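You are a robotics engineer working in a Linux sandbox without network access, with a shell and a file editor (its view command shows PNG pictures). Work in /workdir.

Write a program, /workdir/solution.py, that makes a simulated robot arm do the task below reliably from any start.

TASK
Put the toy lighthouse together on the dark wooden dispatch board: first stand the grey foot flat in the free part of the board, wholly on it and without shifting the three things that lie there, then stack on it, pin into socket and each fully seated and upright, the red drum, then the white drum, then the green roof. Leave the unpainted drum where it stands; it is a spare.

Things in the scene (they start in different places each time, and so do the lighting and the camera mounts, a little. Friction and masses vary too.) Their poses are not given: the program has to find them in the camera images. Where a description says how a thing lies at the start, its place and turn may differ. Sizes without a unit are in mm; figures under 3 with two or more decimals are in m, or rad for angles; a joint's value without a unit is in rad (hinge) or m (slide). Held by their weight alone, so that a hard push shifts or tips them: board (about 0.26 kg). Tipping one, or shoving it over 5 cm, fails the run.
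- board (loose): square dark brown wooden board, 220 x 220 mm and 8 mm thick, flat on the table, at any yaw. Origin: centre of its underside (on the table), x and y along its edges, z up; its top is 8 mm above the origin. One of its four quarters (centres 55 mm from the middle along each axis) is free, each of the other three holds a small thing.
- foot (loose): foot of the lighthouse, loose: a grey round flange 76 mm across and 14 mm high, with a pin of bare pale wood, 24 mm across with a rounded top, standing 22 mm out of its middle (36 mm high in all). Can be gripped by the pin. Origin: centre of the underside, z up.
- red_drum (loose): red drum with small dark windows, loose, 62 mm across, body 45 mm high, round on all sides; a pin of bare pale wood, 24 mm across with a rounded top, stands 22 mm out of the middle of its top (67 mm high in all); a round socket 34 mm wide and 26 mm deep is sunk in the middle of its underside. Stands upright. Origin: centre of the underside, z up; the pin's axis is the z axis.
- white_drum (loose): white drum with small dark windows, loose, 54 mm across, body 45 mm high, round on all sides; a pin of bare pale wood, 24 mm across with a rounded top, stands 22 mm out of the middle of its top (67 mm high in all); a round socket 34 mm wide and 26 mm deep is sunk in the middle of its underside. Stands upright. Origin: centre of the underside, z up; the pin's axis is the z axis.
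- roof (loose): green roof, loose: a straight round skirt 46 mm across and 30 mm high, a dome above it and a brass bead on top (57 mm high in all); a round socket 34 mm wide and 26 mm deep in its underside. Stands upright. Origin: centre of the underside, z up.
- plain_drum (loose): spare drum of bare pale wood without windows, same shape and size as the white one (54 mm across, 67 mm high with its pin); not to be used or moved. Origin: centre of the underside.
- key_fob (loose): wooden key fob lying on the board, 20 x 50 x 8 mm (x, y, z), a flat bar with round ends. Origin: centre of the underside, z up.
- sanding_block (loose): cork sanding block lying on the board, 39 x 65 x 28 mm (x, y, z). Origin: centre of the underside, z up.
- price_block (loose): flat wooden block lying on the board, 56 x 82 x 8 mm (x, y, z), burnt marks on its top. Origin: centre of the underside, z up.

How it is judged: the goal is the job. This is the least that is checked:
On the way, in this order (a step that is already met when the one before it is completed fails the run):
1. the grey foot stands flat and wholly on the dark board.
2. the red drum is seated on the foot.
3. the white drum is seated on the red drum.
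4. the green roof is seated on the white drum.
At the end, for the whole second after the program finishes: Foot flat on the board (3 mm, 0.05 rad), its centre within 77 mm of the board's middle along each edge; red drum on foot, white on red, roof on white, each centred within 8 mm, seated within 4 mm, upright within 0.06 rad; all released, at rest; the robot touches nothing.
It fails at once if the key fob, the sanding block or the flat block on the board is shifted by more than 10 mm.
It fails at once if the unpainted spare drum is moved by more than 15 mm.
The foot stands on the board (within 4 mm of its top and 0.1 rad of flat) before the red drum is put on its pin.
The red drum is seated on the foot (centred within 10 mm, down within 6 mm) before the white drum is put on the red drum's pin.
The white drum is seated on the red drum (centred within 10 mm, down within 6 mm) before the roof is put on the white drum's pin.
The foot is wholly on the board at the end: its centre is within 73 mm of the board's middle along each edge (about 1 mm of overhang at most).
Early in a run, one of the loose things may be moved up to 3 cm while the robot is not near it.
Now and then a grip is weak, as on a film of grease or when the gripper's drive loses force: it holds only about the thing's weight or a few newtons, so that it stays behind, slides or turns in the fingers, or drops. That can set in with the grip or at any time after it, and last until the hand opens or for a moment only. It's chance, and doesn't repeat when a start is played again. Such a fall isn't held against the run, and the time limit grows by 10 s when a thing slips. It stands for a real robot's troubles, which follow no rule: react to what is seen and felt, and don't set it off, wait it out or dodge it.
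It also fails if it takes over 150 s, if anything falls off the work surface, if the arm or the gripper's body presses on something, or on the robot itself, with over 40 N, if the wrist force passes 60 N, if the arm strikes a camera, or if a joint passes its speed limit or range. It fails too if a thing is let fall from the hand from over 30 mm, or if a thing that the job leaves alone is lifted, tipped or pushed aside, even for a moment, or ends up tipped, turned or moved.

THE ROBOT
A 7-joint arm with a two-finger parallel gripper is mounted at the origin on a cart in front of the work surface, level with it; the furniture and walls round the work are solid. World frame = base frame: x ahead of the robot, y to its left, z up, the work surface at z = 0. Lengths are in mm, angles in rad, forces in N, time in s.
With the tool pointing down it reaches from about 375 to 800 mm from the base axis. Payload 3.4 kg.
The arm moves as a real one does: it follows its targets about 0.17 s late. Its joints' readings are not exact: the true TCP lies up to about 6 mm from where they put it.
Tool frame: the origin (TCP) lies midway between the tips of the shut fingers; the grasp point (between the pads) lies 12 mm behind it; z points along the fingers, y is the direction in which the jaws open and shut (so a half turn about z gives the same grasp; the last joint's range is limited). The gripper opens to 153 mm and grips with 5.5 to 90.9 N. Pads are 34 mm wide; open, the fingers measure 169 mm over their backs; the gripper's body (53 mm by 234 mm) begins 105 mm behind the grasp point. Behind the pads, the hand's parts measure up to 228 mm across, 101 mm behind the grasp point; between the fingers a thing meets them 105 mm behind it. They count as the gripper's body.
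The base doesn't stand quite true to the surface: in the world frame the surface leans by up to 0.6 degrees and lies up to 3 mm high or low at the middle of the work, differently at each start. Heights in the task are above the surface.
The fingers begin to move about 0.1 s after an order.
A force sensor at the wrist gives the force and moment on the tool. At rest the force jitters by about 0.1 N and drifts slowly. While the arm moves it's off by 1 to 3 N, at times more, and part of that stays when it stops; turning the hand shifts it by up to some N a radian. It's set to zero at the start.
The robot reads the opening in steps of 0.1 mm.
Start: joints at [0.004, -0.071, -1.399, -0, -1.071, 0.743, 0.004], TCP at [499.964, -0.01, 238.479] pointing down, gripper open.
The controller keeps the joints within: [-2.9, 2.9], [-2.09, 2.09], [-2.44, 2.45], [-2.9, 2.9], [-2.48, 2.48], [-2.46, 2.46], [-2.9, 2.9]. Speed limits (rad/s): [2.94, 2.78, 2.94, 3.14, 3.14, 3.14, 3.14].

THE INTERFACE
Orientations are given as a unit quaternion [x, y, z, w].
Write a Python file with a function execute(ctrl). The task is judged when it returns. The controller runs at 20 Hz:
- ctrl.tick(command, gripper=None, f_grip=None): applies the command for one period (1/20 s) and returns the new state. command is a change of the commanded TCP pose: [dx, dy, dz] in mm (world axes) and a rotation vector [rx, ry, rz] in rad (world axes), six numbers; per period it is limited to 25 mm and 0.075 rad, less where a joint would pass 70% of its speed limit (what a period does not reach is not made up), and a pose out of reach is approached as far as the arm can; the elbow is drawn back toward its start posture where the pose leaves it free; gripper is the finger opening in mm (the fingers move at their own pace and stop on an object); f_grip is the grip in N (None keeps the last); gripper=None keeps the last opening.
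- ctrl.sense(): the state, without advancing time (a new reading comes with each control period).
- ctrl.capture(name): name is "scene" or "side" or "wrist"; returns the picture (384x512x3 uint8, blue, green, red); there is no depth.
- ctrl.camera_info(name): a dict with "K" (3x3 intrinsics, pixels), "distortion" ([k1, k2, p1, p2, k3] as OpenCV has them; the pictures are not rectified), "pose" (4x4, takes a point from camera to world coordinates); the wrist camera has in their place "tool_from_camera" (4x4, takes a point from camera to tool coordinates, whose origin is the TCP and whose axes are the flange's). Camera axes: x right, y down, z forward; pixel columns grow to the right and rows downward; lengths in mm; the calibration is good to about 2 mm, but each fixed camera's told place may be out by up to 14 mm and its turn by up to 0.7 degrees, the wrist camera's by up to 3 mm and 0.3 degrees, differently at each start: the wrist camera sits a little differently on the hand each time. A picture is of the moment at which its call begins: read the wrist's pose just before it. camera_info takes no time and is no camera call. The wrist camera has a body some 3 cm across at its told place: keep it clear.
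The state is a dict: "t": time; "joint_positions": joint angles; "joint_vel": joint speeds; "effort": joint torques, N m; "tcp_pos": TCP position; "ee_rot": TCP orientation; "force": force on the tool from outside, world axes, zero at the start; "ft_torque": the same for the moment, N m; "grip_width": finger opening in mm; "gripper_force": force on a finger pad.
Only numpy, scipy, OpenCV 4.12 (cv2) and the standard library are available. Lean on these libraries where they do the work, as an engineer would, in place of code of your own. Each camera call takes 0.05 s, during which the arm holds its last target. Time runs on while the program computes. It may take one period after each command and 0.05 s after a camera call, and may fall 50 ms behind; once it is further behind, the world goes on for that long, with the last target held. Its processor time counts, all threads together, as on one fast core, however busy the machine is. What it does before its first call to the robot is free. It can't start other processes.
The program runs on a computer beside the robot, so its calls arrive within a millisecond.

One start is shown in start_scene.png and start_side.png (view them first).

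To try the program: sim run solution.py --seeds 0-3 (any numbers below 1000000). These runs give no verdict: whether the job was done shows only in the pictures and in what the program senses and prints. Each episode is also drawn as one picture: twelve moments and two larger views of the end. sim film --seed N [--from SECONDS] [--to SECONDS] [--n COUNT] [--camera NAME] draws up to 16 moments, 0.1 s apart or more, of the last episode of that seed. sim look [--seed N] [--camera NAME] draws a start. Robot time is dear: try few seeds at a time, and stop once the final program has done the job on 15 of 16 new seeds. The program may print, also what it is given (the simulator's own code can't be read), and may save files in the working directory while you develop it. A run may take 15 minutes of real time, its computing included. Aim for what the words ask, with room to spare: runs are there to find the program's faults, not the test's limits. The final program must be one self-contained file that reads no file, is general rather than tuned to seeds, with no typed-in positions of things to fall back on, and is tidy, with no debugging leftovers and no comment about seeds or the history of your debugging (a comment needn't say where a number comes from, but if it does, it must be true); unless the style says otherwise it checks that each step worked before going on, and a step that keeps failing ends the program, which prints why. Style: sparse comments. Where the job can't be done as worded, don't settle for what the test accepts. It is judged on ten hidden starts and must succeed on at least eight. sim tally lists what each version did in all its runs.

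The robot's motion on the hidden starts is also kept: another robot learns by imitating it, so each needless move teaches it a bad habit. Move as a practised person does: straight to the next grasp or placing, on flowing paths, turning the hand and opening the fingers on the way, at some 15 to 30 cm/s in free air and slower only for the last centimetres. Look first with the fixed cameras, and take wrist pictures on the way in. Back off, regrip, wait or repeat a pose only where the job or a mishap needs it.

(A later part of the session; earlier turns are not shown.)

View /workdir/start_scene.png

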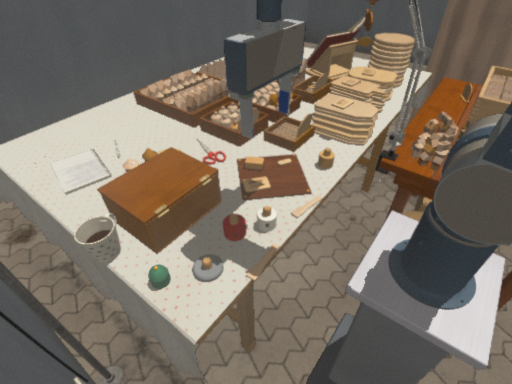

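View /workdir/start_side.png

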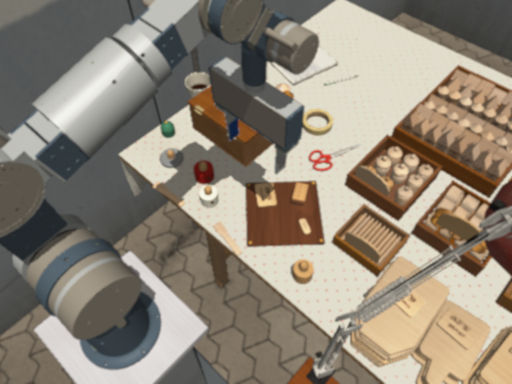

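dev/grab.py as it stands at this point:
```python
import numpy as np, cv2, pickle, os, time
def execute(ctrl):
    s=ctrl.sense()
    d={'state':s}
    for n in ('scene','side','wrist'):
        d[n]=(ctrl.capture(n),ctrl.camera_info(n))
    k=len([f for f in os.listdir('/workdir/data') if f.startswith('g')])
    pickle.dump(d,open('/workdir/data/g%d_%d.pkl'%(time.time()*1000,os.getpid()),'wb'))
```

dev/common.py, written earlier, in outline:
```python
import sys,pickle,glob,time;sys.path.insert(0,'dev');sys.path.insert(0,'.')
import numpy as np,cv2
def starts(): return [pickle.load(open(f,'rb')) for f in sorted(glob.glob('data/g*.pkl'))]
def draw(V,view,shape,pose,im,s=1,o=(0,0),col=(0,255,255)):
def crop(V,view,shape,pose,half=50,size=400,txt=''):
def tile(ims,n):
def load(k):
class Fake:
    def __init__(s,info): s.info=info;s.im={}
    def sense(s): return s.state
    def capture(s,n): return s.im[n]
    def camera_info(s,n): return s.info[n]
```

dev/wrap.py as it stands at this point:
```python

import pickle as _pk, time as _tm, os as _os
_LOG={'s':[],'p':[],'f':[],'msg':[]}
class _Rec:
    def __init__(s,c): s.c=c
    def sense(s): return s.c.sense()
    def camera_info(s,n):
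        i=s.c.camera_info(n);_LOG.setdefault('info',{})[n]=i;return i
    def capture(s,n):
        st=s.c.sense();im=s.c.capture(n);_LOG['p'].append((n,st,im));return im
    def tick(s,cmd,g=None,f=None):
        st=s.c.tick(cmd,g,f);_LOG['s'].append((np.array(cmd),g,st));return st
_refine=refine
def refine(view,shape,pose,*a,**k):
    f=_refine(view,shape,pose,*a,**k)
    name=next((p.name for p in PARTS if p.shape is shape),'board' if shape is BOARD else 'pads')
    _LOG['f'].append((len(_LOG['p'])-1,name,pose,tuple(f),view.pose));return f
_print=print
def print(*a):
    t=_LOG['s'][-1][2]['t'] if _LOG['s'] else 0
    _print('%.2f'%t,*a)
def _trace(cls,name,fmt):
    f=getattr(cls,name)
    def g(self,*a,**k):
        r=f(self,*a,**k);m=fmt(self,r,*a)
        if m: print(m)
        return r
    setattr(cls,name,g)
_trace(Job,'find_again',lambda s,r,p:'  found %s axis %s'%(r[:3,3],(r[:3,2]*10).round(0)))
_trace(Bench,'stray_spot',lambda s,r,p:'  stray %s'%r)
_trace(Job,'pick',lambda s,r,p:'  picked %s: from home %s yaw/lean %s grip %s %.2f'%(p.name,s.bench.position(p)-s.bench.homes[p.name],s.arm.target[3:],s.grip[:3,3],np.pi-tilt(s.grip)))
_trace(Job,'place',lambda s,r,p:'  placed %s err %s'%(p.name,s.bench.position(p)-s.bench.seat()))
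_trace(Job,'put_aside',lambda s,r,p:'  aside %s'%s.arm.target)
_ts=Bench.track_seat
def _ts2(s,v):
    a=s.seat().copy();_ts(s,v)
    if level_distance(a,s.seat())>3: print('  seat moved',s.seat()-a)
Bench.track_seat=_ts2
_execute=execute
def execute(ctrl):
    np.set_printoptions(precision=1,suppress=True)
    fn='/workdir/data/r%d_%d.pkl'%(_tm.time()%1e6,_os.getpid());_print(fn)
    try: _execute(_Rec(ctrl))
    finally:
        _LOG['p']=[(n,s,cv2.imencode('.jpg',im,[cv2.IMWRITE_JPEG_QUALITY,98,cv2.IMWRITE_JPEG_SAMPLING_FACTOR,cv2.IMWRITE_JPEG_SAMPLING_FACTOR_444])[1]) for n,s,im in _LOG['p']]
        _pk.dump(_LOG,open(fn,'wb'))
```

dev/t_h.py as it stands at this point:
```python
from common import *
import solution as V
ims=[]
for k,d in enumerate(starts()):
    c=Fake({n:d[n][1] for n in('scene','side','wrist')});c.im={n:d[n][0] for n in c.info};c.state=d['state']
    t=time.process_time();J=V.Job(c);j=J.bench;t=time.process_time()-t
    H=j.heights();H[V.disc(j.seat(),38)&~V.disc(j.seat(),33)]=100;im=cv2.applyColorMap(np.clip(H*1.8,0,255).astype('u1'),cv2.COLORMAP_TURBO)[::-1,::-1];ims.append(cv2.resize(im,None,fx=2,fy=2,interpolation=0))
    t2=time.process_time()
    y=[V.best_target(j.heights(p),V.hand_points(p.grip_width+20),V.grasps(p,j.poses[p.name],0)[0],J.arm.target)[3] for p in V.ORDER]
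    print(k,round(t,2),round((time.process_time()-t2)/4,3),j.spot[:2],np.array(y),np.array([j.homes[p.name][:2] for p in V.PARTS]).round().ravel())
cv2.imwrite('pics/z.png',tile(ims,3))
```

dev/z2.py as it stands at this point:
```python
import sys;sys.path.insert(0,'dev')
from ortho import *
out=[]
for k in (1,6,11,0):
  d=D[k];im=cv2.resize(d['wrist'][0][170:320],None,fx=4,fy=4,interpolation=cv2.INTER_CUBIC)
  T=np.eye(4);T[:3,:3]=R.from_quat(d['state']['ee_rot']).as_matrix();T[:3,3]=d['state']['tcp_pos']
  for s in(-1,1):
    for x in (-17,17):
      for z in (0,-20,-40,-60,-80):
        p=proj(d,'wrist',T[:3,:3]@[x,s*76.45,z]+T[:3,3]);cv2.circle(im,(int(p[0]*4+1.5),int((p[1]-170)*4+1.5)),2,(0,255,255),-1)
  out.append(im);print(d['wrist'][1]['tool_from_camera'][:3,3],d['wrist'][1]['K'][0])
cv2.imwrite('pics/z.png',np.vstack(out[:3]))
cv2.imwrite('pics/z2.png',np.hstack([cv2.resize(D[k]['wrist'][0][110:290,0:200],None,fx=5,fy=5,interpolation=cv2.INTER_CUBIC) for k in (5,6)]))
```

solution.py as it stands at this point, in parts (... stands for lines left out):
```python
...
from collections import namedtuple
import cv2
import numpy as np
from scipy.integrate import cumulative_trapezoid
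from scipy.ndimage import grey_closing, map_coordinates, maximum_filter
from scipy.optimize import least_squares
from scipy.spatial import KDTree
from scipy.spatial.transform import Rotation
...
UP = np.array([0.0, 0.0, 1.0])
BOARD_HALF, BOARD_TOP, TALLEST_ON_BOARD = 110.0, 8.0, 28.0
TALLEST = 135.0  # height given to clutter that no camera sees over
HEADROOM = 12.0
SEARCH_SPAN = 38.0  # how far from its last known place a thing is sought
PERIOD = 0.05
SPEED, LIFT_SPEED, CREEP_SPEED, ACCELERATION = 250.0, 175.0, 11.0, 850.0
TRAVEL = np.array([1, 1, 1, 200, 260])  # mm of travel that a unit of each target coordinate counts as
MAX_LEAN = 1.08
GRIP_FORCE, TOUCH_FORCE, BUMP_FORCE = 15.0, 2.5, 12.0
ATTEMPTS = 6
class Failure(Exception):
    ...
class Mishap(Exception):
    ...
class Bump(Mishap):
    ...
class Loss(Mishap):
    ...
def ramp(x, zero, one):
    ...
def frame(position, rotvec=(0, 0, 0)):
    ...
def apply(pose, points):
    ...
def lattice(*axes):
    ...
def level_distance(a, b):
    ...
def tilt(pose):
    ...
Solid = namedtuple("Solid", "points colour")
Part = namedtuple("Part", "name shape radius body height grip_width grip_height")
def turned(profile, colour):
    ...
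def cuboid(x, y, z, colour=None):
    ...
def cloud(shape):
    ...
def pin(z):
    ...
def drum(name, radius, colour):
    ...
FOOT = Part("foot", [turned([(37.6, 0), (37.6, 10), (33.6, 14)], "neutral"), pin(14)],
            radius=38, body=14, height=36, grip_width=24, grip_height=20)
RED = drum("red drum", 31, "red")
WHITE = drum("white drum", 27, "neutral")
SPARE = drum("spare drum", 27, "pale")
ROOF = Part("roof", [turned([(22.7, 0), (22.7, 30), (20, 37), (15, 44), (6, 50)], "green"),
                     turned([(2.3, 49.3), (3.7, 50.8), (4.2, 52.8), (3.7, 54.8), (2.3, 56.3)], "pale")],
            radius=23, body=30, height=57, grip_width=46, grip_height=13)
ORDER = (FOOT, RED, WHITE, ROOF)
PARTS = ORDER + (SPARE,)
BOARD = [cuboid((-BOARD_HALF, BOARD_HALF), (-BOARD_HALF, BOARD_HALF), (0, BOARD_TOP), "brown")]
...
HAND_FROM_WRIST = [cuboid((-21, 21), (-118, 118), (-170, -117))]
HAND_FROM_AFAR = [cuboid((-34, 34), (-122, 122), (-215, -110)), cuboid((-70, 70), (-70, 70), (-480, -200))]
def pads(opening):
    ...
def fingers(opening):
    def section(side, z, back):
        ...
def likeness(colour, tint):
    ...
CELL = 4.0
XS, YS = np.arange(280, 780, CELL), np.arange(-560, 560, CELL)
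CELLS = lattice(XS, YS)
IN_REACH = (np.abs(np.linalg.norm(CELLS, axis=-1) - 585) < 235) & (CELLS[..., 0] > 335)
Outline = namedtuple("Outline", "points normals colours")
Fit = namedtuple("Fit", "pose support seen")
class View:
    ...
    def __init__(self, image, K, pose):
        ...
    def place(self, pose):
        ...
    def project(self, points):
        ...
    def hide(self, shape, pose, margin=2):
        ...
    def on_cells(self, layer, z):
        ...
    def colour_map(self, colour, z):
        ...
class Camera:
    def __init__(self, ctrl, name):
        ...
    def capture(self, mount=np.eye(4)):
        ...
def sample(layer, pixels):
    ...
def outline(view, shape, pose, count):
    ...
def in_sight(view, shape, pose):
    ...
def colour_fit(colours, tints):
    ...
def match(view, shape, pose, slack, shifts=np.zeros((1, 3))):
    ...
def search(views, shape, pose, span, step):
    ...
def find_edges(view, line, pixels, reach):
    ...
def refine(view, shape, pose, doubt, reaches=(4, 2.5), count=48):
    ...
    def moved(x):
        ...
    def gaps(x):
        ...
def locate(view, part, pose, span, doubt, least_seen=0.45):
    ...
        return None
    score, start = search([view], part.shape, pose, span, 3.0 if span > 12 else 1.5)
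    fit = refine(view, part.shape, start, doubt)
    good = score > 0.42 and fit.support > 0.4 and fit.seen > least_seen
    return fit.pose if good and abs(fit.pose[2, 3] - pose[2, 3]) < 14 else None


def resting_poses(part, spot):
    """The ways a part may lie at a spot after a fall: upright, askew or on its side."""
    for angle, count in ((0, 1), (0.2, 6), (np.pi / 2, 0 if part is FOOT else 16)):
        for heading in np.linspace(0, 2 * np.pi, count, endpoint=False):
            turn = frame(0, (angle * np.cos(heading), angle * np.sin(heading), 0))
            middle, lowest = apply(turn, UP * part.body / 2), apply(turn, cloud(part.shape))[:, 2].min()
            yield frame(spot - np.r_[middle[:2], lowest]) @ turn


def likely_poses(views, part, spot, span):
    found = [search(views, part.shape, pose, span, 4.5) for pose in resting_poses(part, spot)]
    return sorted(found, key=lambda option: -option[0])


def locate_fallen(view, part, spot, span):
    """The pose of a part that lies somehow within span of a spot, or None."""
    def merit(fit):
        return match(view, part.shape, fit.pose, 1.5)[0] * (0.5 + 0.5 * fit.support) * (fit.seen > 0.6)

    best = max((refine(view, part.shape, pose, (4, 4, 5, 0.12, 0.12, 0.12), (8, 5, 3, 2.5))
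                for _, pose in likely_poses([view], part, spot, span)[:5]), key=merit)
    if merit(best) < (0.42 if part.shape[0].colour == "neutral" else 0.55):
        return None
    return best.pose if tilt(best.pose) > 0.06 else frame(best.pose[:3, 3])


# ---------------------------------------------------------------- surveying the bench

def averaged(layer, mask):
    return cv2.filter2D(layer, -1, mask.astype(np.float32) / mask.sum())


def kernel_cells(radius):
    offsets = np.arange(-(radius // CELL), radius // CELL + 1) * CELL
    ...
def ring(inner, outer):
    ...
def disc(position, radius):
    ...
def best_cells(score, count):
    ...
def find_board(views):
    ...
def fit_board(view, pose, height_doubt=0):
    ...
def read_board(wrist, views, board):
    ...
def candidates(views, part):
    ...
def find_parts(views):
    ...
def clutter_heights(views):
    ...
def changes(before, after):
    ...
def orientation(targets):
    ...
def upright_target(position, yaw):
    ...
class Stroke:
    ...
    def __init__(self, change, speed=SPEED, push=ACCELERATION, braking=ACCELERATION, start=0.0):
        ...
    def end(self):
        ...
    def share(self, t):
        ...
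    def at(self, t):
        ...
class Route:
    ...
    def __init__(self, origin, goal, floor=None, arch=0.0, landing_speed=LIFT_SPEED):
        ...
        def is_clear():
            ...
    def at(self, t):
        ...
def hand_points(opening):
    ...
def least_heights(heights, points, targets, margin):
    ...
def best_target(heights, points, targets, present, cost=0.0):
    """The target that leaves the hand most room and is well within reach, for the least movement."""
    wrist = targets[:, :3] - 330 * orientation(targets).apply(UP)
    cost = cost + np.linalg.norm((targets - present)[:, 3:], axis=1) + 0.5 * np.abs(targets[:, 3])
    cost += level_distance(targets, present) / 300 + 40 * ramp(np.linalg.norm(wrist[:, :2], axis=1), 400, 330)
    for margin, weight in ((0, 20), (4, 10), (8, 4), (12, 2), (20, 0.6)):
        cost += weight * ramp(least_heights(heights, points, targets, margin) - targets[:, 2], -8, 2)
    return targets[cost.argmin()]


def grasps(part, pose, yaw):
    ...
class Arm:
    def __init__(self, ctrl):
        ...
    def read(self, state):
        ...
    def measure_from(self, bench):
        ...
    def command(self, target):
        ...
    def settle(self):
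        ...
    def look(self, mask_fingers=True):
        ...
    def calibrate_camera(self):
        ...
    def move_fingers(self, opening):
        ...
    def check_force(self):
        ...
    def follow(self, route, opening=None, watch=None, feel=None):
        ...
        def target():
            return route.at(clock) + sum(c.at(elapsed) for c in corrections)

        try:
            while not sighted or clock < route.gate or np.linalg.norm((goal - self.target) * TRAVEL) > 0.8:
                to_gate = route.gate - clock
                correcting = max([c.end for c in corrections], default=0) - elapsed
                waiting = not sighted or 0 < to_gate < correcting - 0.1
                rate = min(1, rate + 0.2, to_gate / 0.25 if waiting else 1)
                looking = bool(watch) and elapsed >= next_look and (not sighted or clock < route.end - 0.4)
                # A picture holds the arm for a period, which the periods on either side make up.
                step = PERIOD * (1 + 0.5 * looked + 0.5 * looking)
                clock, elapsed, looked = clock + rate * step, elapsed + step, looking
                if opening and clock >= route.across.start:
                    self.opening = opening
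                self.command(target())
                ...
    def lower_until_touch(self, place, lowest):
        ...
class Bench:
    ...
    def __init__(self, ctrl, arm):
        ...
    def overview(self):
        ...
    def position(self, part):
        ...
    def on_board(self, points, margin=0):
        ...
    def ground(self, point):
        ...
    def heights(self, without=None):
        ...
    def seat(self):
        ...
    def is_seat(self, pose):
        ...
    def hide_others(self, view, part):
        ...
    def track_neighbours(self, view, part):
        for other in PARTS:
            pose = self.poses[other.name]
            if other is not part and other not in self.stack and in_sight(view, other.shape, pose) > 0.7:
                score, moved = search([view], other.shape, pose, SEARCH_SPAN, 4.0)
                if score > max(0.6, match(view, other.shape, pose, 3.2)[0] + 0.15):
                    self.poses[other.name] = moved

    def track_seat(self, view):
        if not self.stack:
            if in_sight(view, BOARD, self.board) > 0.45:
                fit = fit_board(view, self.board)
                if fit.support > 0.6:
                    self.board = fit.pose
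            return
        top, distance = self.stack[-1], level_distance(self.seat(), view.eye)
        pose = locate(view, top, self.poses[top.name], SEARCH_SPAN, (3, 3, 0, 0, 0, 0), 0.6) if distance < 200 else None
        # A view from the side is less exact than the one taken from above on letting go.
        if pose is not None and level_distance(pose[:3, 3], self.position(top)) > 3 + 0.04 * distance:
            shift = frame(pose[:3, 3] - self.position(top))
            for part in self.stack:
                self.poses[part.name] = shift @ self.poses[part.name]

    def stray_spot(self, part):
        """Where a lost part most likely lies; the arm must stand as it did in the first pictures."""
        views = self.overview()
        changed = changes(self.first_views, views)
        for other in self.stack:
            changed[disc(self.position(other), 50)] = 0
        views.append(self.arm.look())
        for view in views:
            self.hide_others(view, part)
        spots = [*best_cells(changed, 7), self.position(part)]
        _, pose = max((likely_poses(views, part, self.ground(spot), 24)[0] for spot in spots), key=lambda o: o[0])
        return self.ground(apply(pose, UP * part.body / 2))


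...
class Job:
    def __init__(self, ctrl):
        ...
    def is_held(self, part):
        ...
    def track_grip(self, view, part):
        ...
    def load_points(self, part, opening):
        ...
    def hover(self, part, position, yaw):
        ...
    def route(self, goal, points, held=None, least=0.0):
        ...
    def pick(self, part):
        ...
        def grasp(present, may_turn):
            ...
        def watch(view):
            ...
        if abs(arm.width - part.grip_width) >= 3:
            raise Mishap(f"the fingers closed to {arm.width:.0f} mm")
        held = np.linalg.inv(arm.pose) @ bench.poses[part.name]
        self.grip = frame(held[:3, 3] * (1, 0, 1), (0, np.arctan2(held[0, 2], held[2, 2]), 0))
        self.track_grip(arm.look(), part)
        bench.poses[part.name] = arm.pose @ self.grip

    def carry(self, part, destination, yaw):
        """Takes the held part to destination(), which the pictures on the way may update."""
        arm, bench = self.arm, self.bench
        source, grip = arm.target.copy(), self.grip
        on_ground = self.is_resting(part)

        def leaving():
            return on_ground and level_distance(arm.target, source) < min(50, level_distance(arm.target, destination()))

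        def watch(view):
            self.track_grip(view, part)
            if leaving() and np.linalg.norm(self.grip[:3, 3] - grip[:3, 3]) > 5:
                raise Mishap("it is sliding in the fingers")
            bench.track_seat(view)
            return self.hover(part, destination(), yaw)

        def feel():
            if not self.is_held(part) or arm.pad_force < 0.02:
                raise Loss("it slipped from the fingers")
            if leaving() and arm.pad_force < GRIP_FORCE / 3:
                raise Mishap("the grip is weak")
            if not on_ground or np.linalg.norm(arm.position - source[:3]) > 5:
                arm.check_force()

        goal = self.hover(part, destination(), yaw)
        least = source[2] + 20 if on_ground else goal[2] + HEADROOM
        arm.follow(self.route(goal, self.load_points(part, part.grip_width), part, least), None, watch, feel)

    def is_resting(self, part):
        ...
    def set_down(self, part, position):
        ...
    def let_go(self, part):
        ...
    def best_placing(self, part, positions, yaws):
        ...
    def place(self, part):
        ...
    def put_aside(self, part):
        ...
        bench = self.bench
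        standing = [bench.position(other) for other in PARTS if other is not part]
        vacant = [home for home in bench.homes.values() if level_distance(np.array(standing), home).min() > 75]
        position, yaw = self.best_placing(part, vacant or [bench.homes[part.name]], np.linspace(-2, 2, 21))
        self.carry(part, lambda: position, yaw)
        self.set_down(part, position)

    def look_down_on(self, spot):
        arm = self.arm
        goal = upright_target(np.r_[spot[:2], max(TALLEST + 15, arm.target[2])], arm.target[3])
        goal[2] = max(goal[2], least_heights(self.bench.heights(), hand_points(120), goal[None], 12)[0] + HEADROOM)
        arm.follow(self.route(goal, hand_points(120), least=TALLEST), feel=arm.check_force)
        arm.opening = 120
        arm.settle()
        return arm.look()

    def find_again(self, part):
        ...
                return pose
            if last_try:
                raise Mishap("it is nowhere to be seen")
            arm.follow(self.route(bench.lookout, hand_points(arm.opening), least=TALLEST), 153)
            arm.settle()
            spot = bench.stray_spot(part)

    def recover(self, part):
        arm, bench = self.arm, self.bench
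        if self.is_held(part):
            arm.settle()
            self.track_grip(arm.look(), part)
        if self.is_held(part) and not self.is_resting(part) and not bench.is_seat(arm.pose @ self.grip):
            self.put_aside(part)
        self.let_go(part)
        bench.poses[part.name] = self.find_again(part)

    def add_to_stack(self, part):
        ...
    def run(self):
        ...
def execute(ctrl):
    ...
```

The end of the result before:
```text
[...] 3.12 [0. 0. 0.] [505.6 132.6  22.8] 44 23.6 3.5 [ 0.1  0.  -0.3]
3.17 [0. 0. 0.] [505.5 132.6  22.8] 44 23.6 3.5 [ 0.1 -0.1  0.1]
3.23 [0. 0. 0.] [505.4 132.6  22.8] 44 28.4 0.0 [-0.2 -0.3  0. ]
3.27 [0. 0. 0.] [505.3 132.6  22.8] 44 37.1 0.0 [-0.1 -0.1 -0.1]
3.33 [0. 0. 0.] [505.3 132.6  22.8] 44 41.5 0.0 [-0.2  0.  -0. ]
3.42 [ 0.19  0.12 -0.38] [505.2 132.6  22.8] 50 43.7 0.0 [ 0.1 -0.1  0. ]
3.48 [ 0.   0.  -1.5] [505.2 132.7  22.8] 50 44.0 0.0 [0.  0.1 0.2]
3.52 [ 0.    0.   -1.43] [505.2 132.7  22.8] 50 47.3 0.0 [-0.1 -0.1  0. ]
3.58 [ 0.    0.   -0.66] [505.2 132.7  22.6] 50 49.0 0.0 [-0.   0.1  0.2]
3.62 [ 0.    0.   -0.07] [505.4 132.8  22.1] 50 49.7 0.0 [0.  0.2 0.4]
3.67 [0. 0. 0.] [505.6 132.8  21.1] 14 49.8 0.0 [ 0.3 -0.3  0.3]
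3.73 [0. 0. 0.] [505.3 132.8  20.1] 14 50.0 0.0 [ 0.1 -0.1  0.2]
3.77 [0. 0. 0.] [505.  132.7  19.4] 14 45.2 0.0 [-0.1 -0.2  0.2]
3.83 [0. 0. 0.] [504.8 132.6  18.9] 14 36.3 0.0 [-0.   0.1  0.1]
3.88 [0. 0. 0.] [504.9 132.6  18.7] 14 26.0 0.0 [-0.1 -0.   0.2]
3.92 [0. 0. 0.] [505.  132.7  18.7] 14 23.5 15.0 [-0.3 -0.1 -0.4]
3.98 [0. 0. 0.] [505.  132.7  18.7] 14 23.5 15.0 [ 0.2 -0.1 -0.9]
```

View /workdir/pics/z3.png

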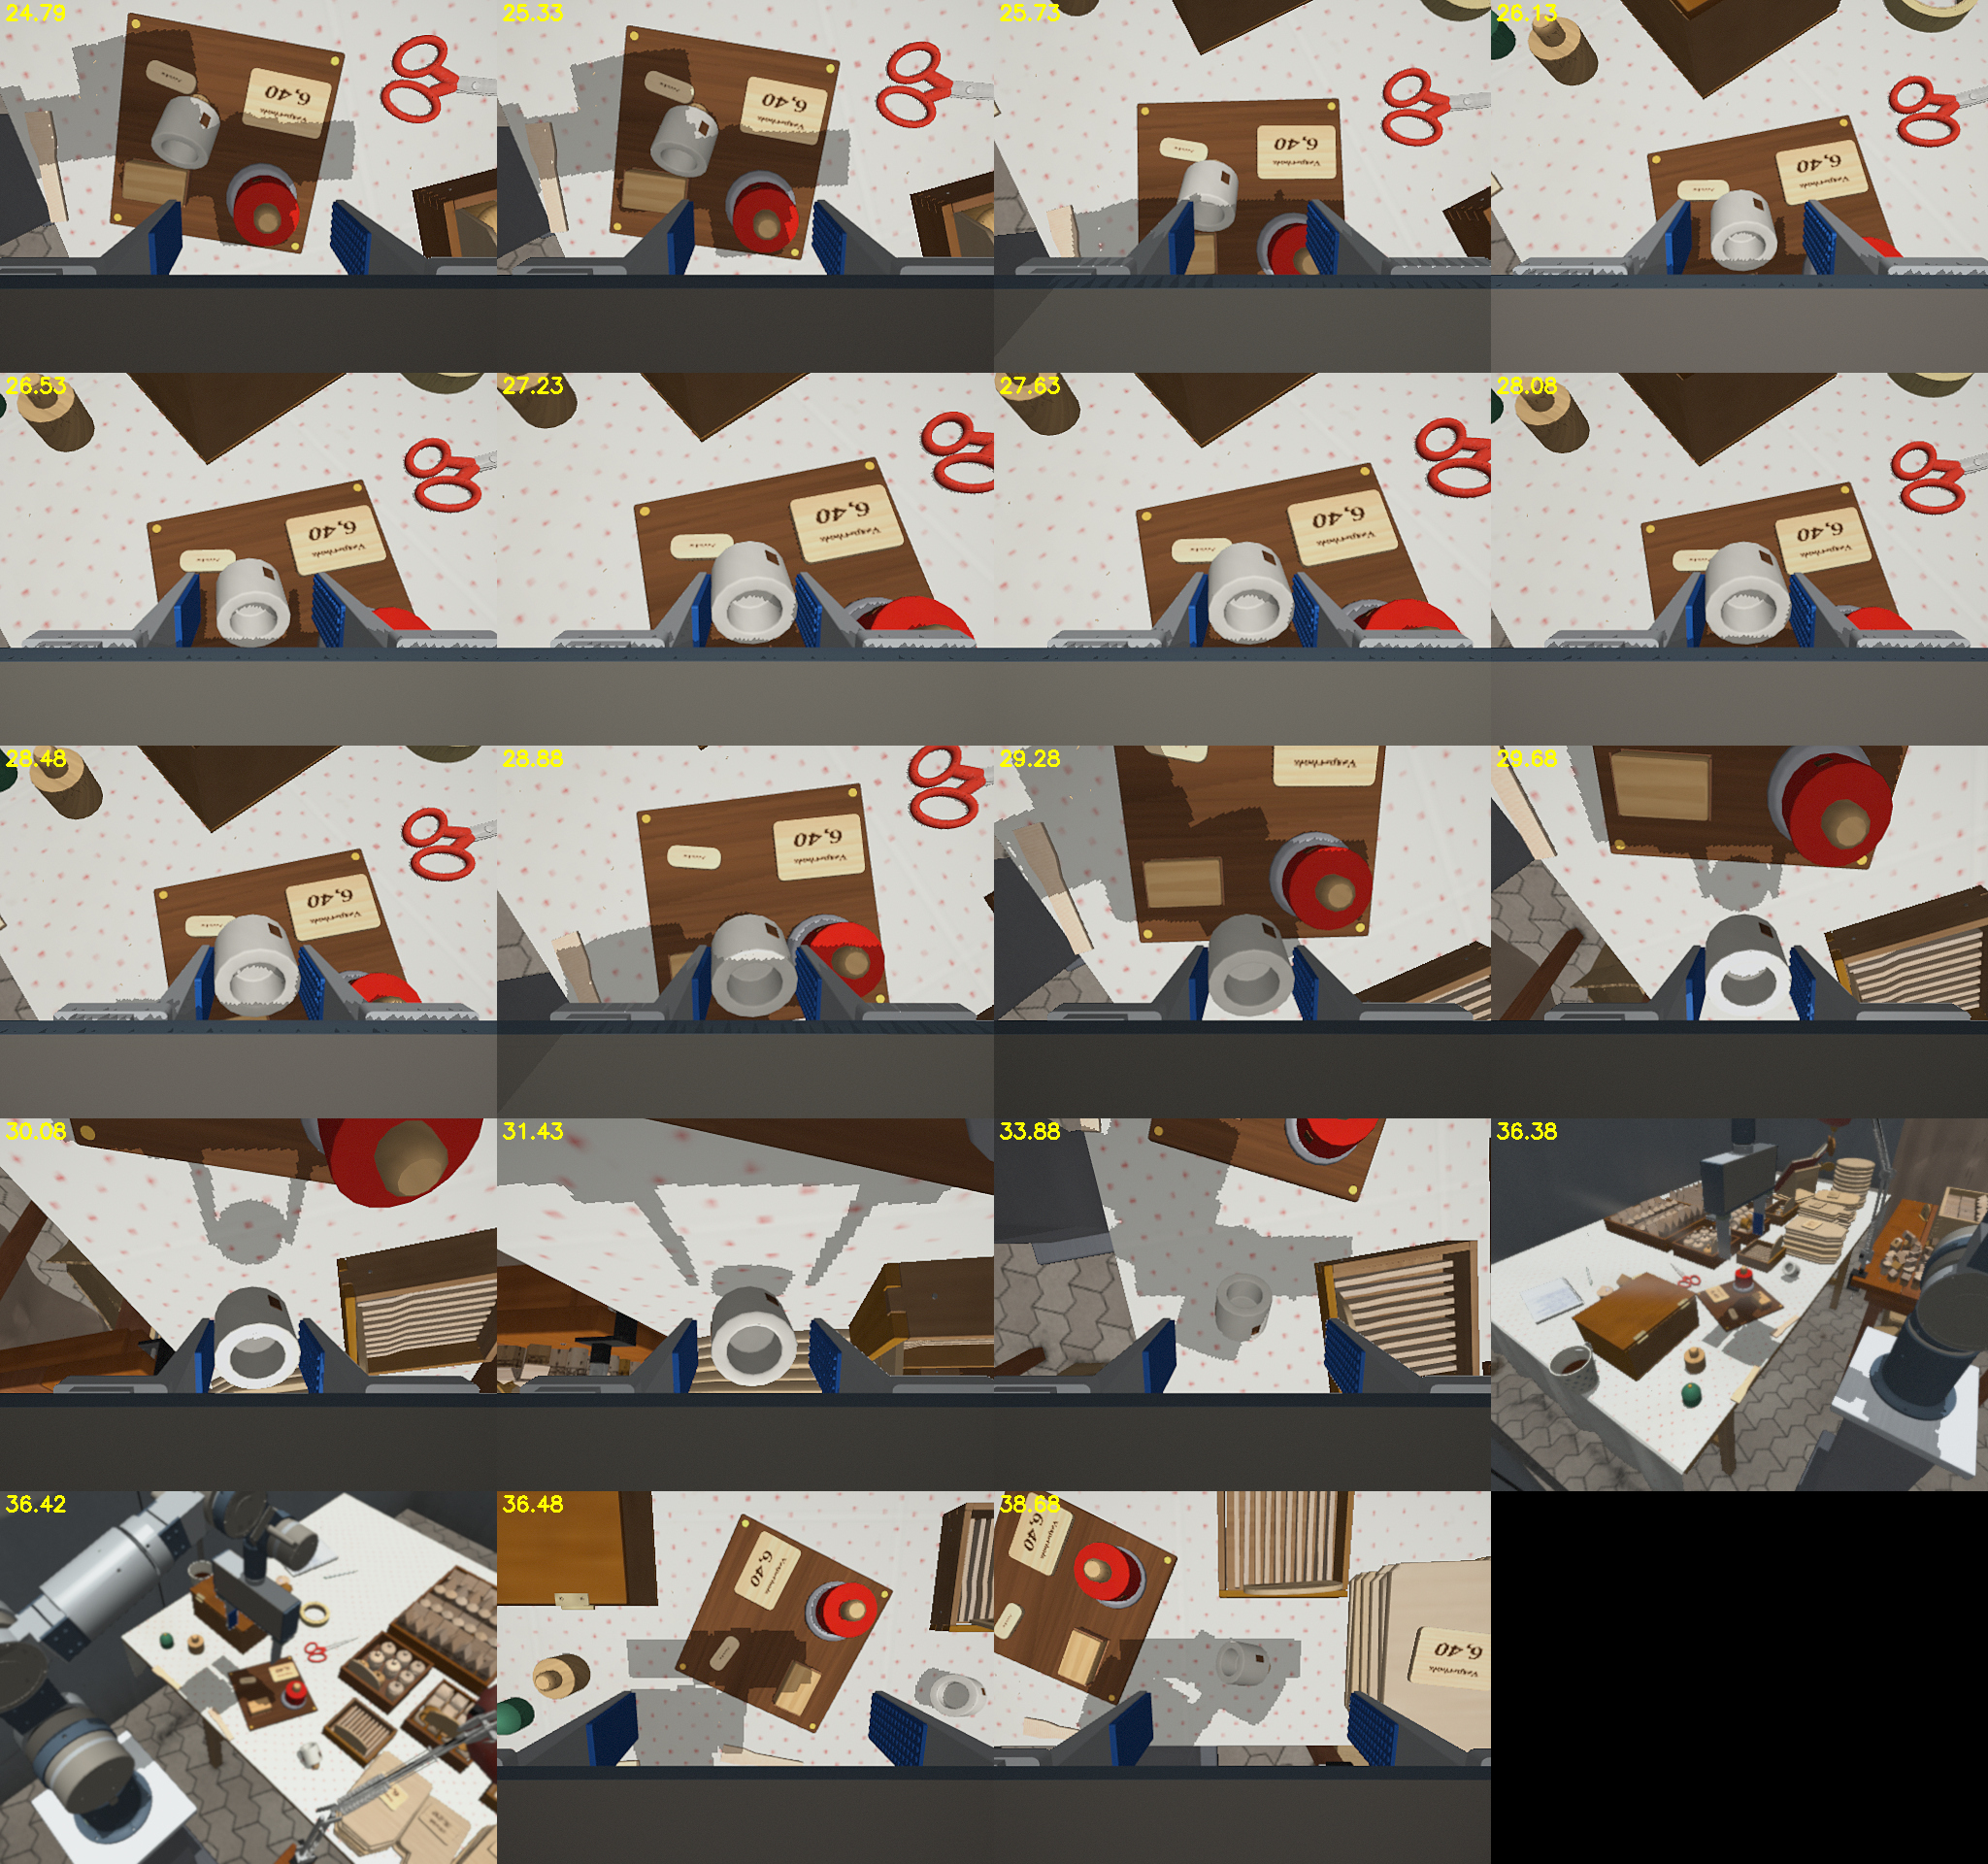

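```bash
cd /workdir; python3 - <<'E'
s=open('solution.py').read()
def rep(a,b):
    global s
    assert s.count(a)==1,a
    s=s.replace(a,b)
rep("arm.pad_force < GRIP_FORCE / 3","arm.pad_force < 0.7 * GRIP_FORCE")
a=s.index("    def track_seat(");b=s.index("    def stray_spot(")
s=s[:a]+'''    def track_seat(self, view, least_shift):
        """Follows the board or the stack; a shift of the stack under least_shift is taken for noise."""
        if not self.stack:
            if in_sight(view, BOARD, self.board) > 0.45:
                fit = fit_board(view, self.board)
                if fit.support > 0.6:
                    self.board = fit.pose
        elif level_distance(self.seat(), view.eye) < 180:
            top = self.stack[-1]
            pose = locate(view, top, self.poses[top.name], SEARCH_SPAN, (3, 3, 0, 0, 0, 0), least_seen=0.6)
            if pose is not None and level_distance(pose[:3, 3], self.position(top)) > least_shift:
                shift = frame(pose[:3, 3] - self.position(top))
                for part in self.stack:
                    self.poses[part.name] = shift @ self.poses[part.name]

'''+s[b:]
rep("            bench.track_seat(view)\n","            bench.track_seat(view, least_shift=12 if trusted else 4)\n")
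rep("    def carry(self, part, destination, yaw):","    def carry(self, part, destination, yaw):")
rep('''            bench.track_seat(view, least_shift=12 if trusted else 4)
''','''            bench.track_seat(view, least_shift=12)
''')
rep('''    for margin, weight in ((0, 20), (4, 10), (8, 4), (12, 2), (20, 0.6)):
        cost += weight * ramp(least_heights(heights, points, targets, margin) - targets[:, 2], -8, 2)
''','''    is_finger = points[:, 2] > -100
    for group, harm in ((points[is_finger], 1), (points[~is_finger], 2)):
        for margin, weight in ((0, 20), (4, 10), (8, 4), (12, 2), (20, 0.4)):
            cost += harm * weight * ramp(least_heights(heights, group, targets, margin) - targets[:, 2], -8, 2)
''')
a=s.index("def resting_poses(");b=s.index("# ---------------------------------------------------------------- surveying")
s=s[:a]+'''def resting_poses(part, spot):
    """The ways a part may lie at a spot after a fall: upright, askew, on its side or leaning on its top."""
    toppled = () if part is FOOT else ((np.pi / 2, 16), (2.1, 12))
    for angle, count in ((0, 1), (0.2, 6), *toppled):
        for heading in np.linspace(0, 2 * np.pi, count, endpoint=False):
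            turn = frame(0, (angle * np.cos(heading), angle * np.sin(heading), 0))
            middle, lowest = apply(turn, UP * part.body / 2), apply(turn, cloud(part.shape))[:, 2].min()
            yield frame(spot - np.r_[middle[:2], lowest]) @ turn


def likely_poses(views, part, spot, span):
    found = [search(views, part.shape, pose, span, 4.5) for pose in resting_poses(part, spot)]
    return sorted(found, key=lambda option: -option[0])


def locate_fallen(wrist, views, part, spot, span):
    """The pose of a part that lies somehow within span of a spot, or None."""
    def merit(fit):
        return match(wrist, part.shape, fit.pose, 1.5)[0] * (0.5 + 0.5 * fit.support) * (fit.seen > 0.5)

    fits = [refine(wrist, part.shape, pose, (4, 4, 5, 0.12, 0.12, 0.12), (8, 5, 3, 2.5))
            for _, pose in likely_poses([wrist], part, spot, span)[:8]]
    best = max(fits, key=lambda fit: merit(fit) + sum(search([v], part.shape, fit.pose, 6, 3)[0] for v in views) / 2)
    if merit(best) < (0.4 if part.shape[0].colour == "neutral" else 0.5):
        return None
    return best.pose if tilt(best.pose) > 0.06 else frame(best.pose[:3, 3])


'''+s[b:]
a=s.index("    def look_down_on(");b=s.index("    def recover(")
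s=s[:a]+'''    def look_for(self, part, spot, span):
        """Looks down on a spot from clear of everything; the part's pose if it lies within span, or None."""
        arm, bench, points = self.arm, self.bench, hand_points(120)
        goal = upright_target(spot, arm.target[3])
        goal[2] = max(TALLEST + 15, arm.target[2], least_heights(bench.heights(), points, goal[None], 12)[0] + HEADROOM)
        arm.follow(self.route(goal, points, least=TALLEST), 120, feel=arm.check_force)
        arm.settle()
        wrist, views = arm.look(), bench.overview()
        bench.track_seat(wrist, least_shift=4)
        for view in [wrist] + views:
            bench.hide_others(view, part)
        return locate_fallen(wrist, views, part, spot, span)

    def find_again(self, part):
        """The part's pose after a mishap: left behind, seated after all, under the hand or further off."""
        arm, bench = self.arm, self.bench
        view = arm.look()
        for guess in (bench.position(part), bench.seat()):
            if level_distance(guess, arm.position) < 60:
                pose = locate(view, part, frame(guess), 9, (3, 3, 3, 0.06, 0.06, 0))
                if pose is not None and tilt(pose) < 0.06 and abs(pose[2, 3] - guess[2]) < 7:
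                    return frame(pose[:3, 3])
        pose = self.look_for(part, bench.ground(arm.position), 85)
        if pose is None:
            arm.follow(self.route(bench.lookout, hand_points(arm.opening), least=TALLEST), 153)
            arm.settle()
            pose = self.look_for(part, bench.stray_spot(part), 35)
        if pose is None:
            raise Failure(f"the {part.name} is nowhere to be seen")
        return pose

'''+s[b:]
rep('''            if opening and clock >= route.across.start:''' if False else '''                if opening and clock >= route.across.start:
                    self.opening = opening
''','''                if opening and clock >= route.across.start:
                    self.opening = opening
''')
rep('''        if self.is_held(part) and not self.is_resting(part) and not bench.is_seat(arm.pose @ self.grip):
            self.put_aside(part)
''','''        if self.is_held(part) and not self.is_resting(part) and not bench.is_seat(arm.pose @ self.grip):
            self.put_aside(part)
''')
open('solution.py','w').write(s)
w=open('dev/wrap.py').read().replace("def _ts2(s,v):","def _ts2(s,v,**k):").replace("_ts(s,v)\n","_ts(s,v,**k)\n");open('dev/wrap.py','w').write(w)
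E
sim run dev/grab.py --seeds 100-139 | tail -1
cat > dev/t_s2.py <<'E'
from common import *
import solution as V
ims=[];ims2=[];ims3=[]
_s=V.search
for k,d in enumerate(starts()):
    c=Fake({n:d[n][1] for n in('scene','side','wrist')});c.im={n:d[n][0] for n in c.info};c.state=d['state']
    J=V.Job(c);j=J.bench;vs=j.first_views
    sc=[];mg=[]
    for p in V.PARTS:
        o=[]
        for pl in list(V.candidates(vs,p))+[h[:2] for h in j.homes.values()]:
            o.append((np.mean([V.search([v],p.shape,V.frame(np.r_[pl,0]),12,2.4)[0] for v in vs]),V.level_distance(pl,j.homes[p.name])))
        sc.append(max(a for a,b in o if b<25));mg.append(max(a for a,b in o if b>=25))
    w=J.arm.look();f=V.fit_board(w,j.board)
    room=np.linalg.norm(j.things[:,:2]-j.spot[:2],axis=1).min()
    y=[V.best_target(j.heights(p),V.hand_points(p.grip_width+20),V.grasps(p,j.poses[p.name],0)[0],J.arm.target)[3] for p in V.ORDER]
    print(k,'score',np.array(sc),'rival',np.array(mg),'board %.2f z %.1f room %.0f'%(f.support,J.arm.bench,room),np.array(y),J.arm.camera.pose[:3,3].round(1))
    if k>=16:
        im=vs[0].image.copy()
        for p,col in zip(V.PARTS,((255,0,0),(0,255,255),(255,0,255),(0,0,255),(0,160,0))): draw(V,vs[0],p.shape,j.poses[p.name],im,col=col)
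        ims.append(im[120:340,110:390])
        im=w.image.copy();draw(V,w,V.BOARD,j.board,im);draw(V,w,V.FOOT.shape,V.frame(j.seat()),im);ims2.append(im[:280,170:450])
cv2.imwrite('pics/z.png',tile(ims,7));cv2.imwrite('pics/z2.png',tile(ims2,7))
E
python3 dev/t_s2.py
```

View /workdir/pics/z.png

View /workdir/pics/z2.png

```text
40 run
0 score [0.89 0.97 0.71 0.93 0.91] rival [0.55 0.34 0.59 0.2  0.54] board 1.00 z -5.3 room 67 [ 0.   0.   0.  -0.1] [ -69.     3.8 -207.9]
1 score [0.76 0.76 0.69 0.77 0.84] rival [0.55 0.31 0.5  0.18 0.52] board 0.99 z -3.2 room 65 [0.  0.  0.  0.1] [ -69.5    6.5 -207.6]
2 score [0.82 0.89 0.69 0.87 0.9 ] rival [0.49 0.34 0.52 0.16 0.48] board 1.00 z -6.8 room 67 [0. 0. 0. 0.] [ -69.9    6.2 -208.7]
3 score [0.86 0.9  0.75 0.86 0.87] rival [0.5  0.32 0.56 0.16 0.58] board 1.00 z -8.3 room 79 [0. 0. 0. 0.] [ -67.8    5.8 -207. ]
4 score [0.85 0.91 0.77 0.91 0.93] rival [0.53 0.32 0.6  0.16 0.54] board 0.99 z -7.7 room 59 [0. 0. 0. 0.] [ -65.6    6.4 -209.4]
5 score [0.76 0.8  0.76 0.64 0.9 ] rival [0.49 0.33 0.55 0.18 0.52] board 0.99 z -2.6 room 67 [-0.2  0.   0.   0. ] [ -67.     5.9 -210.6]
6 score [0.85 0.93 0.71 0.92 0.88] rival [0.47 0.31 0.53 0.17 0.55] board 0.99 z -3.8 room 70 [0. 0. 0. 0.] [ -67.9    6.6 -206.1]
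7 score [0.84 0.76 0.83 0.56 0.75] rival [0.54 0.35 0.54 0.17 0.45] board 0.99 z -5.1 room 79 [0.  0.1 0.2 0. ] [ -68.     5.2 -207.7]
8 score [0.8  0.72 0.73 0.44 0.88] rival [0.49 0.32 0.52 0.18 0.48] board 0.99 z -6.0 room 77 [0. 0. 0. 0.] [ -68.5    4.8 -207.6]
9 score [0.82 0.67 0.68 0.74 0.9 ] rival [0.55 0.34 0.58 0.17 0.56] board 0.99 z -5.4 room 58 [0. 0. 0. 0.] [ -67.3    6.9 -207.4]
10 score [0.72 0.79 0.71 0.82 0.85] rival [0.5  0.35 0.45 0.18 0.47] board 0.99 z -4.7 room 71 [ 0.   0.   0.  -0.1] [ -69.5    3.8 -209.9]
11 score [0.81 0.8  0.63 0.64 0.82] rival [0.45 0.29 0.52 0.16 0.52] board 0.99 z -6.4 room 64 [0.  0.6 0.  0. ] [ -70.     6.8 -209.3]
12 score [0.82 0.8  0.77 0.83 0.88] rival [0.55 0.33 0.59 0.22 0.57] board 1.00 z -3.8 room 71 [0. 0. 0. 0.] [ -67.     5.4 -206.3]
13 score [0.85 0.96 0.79 0.98 0.93] rival [0.5  0.37 0.53 0.16 0.55] board 0.97 z -5.6 room 63 [ 0.   0.  -0.1 -0.2] [ -67.8    7.4 -206.9]
14 score [0.81 0.8  0.75 0.59 0.74] rival [0.5  0.36 0.49 0.21 0.5 ] board 0.99 z -4.6 room 67 [0. 0. 0. 0.] [ -69.     6.4 -207.8]
15 score [0.86 0.88 0.74 0.84 0.92] rival [0.52 0.33 0.58 0.18 0.58] board 1.00 z -9.1 room 58 [0. 0. 0. 0.] [ -67.4    2.9 -206.3]
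16 score [0.78 0.79 0.67 0.71 0.84] rival [0.53 0.31 0.55 0.16 0.53] board 0.99 z -8.0 room 73 [-0.9  0.2  0.3  0.1] [ -66.4    5.5 -210.9]
17 score [0.82 0.9  0.79 0.87 0.9 ] rival [0.56 0.35 0.52 0.22 0.59] board 1.00 z -6.1 room 77 [0. 0. 0. 0.] [ -69.2    6.2 -207.6]
18 score [0.84 0.92 0.77 0.96 0.94] rival [0.56 0.35 0.57 0.16 0.64] board 0.99 z -7.2 room 57 [0. 0. 0. 0.] [ -69.     7.  -208.4]
19 score [0.85 0.89 0.77 0.87 0.92] rival [0.55 0.32 0.58 0.2  0.55] board 1.00 z -5.7 room 61 [0. 0. 0. 0.] [ -69.6    5.4 -207.9]
20 score [0.85 0.97 0.73 0.95 0.89] rival [0.53 0.31 0.5  0.21 0.56] board 0.99 z -6.5 room 67 [0. 0. 0. 0.] [ -69.2    5.1 -207.7]
21 score [0.83 0.83 0.74 0.84 0.91] rival [0.53 0.34 0.56 0.21 0.55] board 1.00 z -5.4 room 64 [0. 0. 0. 0.] [ -67.3    6.4 -209.4]
22 score [0.83 0.7  0.72 0.6  0.9 ] rival [0.55 0.31 0.61 0.2  0.58] board 1.00 z -2.5 room 73 [0.6 0.  0.  0. ] [ -67.1    8.5 -208. ]
23 score [0.77 0.86 0.66 0.63 0.85] rival [0.5  0.3  0.45 0.16 0.52] board 0.89 z -6.3 room 87 [0. 0. 0. 0.] [ -67.6    5.9 -207.2]
24 score [0.83 0.96 0.75 0.93 0.93] rival [0.5  0.35 0.53 0.17 0.57] board 0.95 z -3.3 room 65 [0. 0. 0. 0.] [ -69.7    5.3 -209.9]
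25 score [0.77 0.85 0.75 0.91 0.88] rival [0.55 0.33 0.56 0.16 0.63] board 0.99 z -1.2 room 64 [0.  0.  0.  0.1] [ -66.9    8.5 -207.8]
26 score [0.82 0.91 0.67 0.92 0.83] rival [0.44 0.32 0.54 0.16 0.56] board 1.00 z -4.7 room 73 [ 0.  -0.3  0.   0. ] [ -69.4    5.7 -206.9]
27 score [0.86 1.   0.68 1.   0.86] rival [0.54 0.31 0.57 0.17 0.53] board 0.99 z -1.5 room 70 [0. 0. 0. 0.] [ -68.6    6.4 -208.2]
28 score [0.86 0.87 0.64 0.65 0.84] rival [0.54 0.31 0.56 0.16 0.54] board 0.98 z -6.7 room 67 [0. 0. 0. 0.] [ -67.3    7.6 -207.8]
29 score [0.85 0.9  0.81 0.95 0.93] rival [0.52 0.35 0.56 0.16 0.59] board 0.99 z -3.2 room 77 [ 0.   0.   0.  -0.1] [ -65.1    6.2 -208. ]
30 score [0.81 0.95 0.81 0.9  0.96] rival [0.53 0.38 0.53 0.23 0.55] board 1.00 z -6.2 room 64 [0. 0. 0. 0.] [ -68.5    5.8 -210. ]
31 score [0.83 0.71 0.77 0.6  0.91] rival [0.55 0.33 0.59 0.17 0.54] board 0.99 z -6.6 room 83 [0. 0. 0. 0.] [ -66.2    5.5 -211.3]
32 score [0.83 0.89 0.79 0.97 0.92] rival [0.56 0.35 0.53 0.22 0.56] board 1.00 z -2.9 room 73 [0. 0. 0. 0.] [ -65.1    4.1 -208.7]
33 score [0.81 0.91 0.62 0.82 0.85] rival [0.43 0.29 0.54 0.17 0.44] board 1.00 z -4.5 room 66 [ 0.  -0.1  0.   0. ] [ -66.5    5.9 -210.9]
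34 score [0.83 0.82 0.75 0.73 0.9 ] rival [0.58 0.32 0.6  0.21 0.53] board 1.00 z -6.1 room 75 [0. 0. 0. 0.] [ -67.4    4.7 -209.2]
35 score [0.9  0.89 0.74 0.92 0.94] rival [0.52 0.34 0.61 0.2  0.6 ] board 1.00 z -6.8 room 61 [0. 0. 0. 0.] [ -70.9    6.4 -207. ]
36 score [0.87 0.89 0.74 0.84 0.93] rival [0.52 0.31 0.56 0.19 0.64] board 1.00 z -7.7 room 62 [0. 0. 0. 0.] [ -67.1    4.2 -209.1]
37 score [0.85 0.95 0.64 0.96 0.77] rival [0.48 0.3  0.5  0.17 0.55] board 1.00 z -5.8 room 79 [0.  0.2 0.  0. ] [ -66.     7.6 -207.3]
Traceback (most recent call last):
  File "/workdir/dev/t_s2.py", line 7, in <module>
    J=V.Job(c);j=J.bench;vs=j.first_views
  File "/workdir/solution.py", line 815, in __init__
    self.bench = Bench(ctrl, self.arm)
                 ~~~~~^^^^^^^^^^^^^^^^
  File "/workdir/solution.py", line 710, in __init__
    raise Failure("the board was not found")
solution.Failure: the board was not found
```

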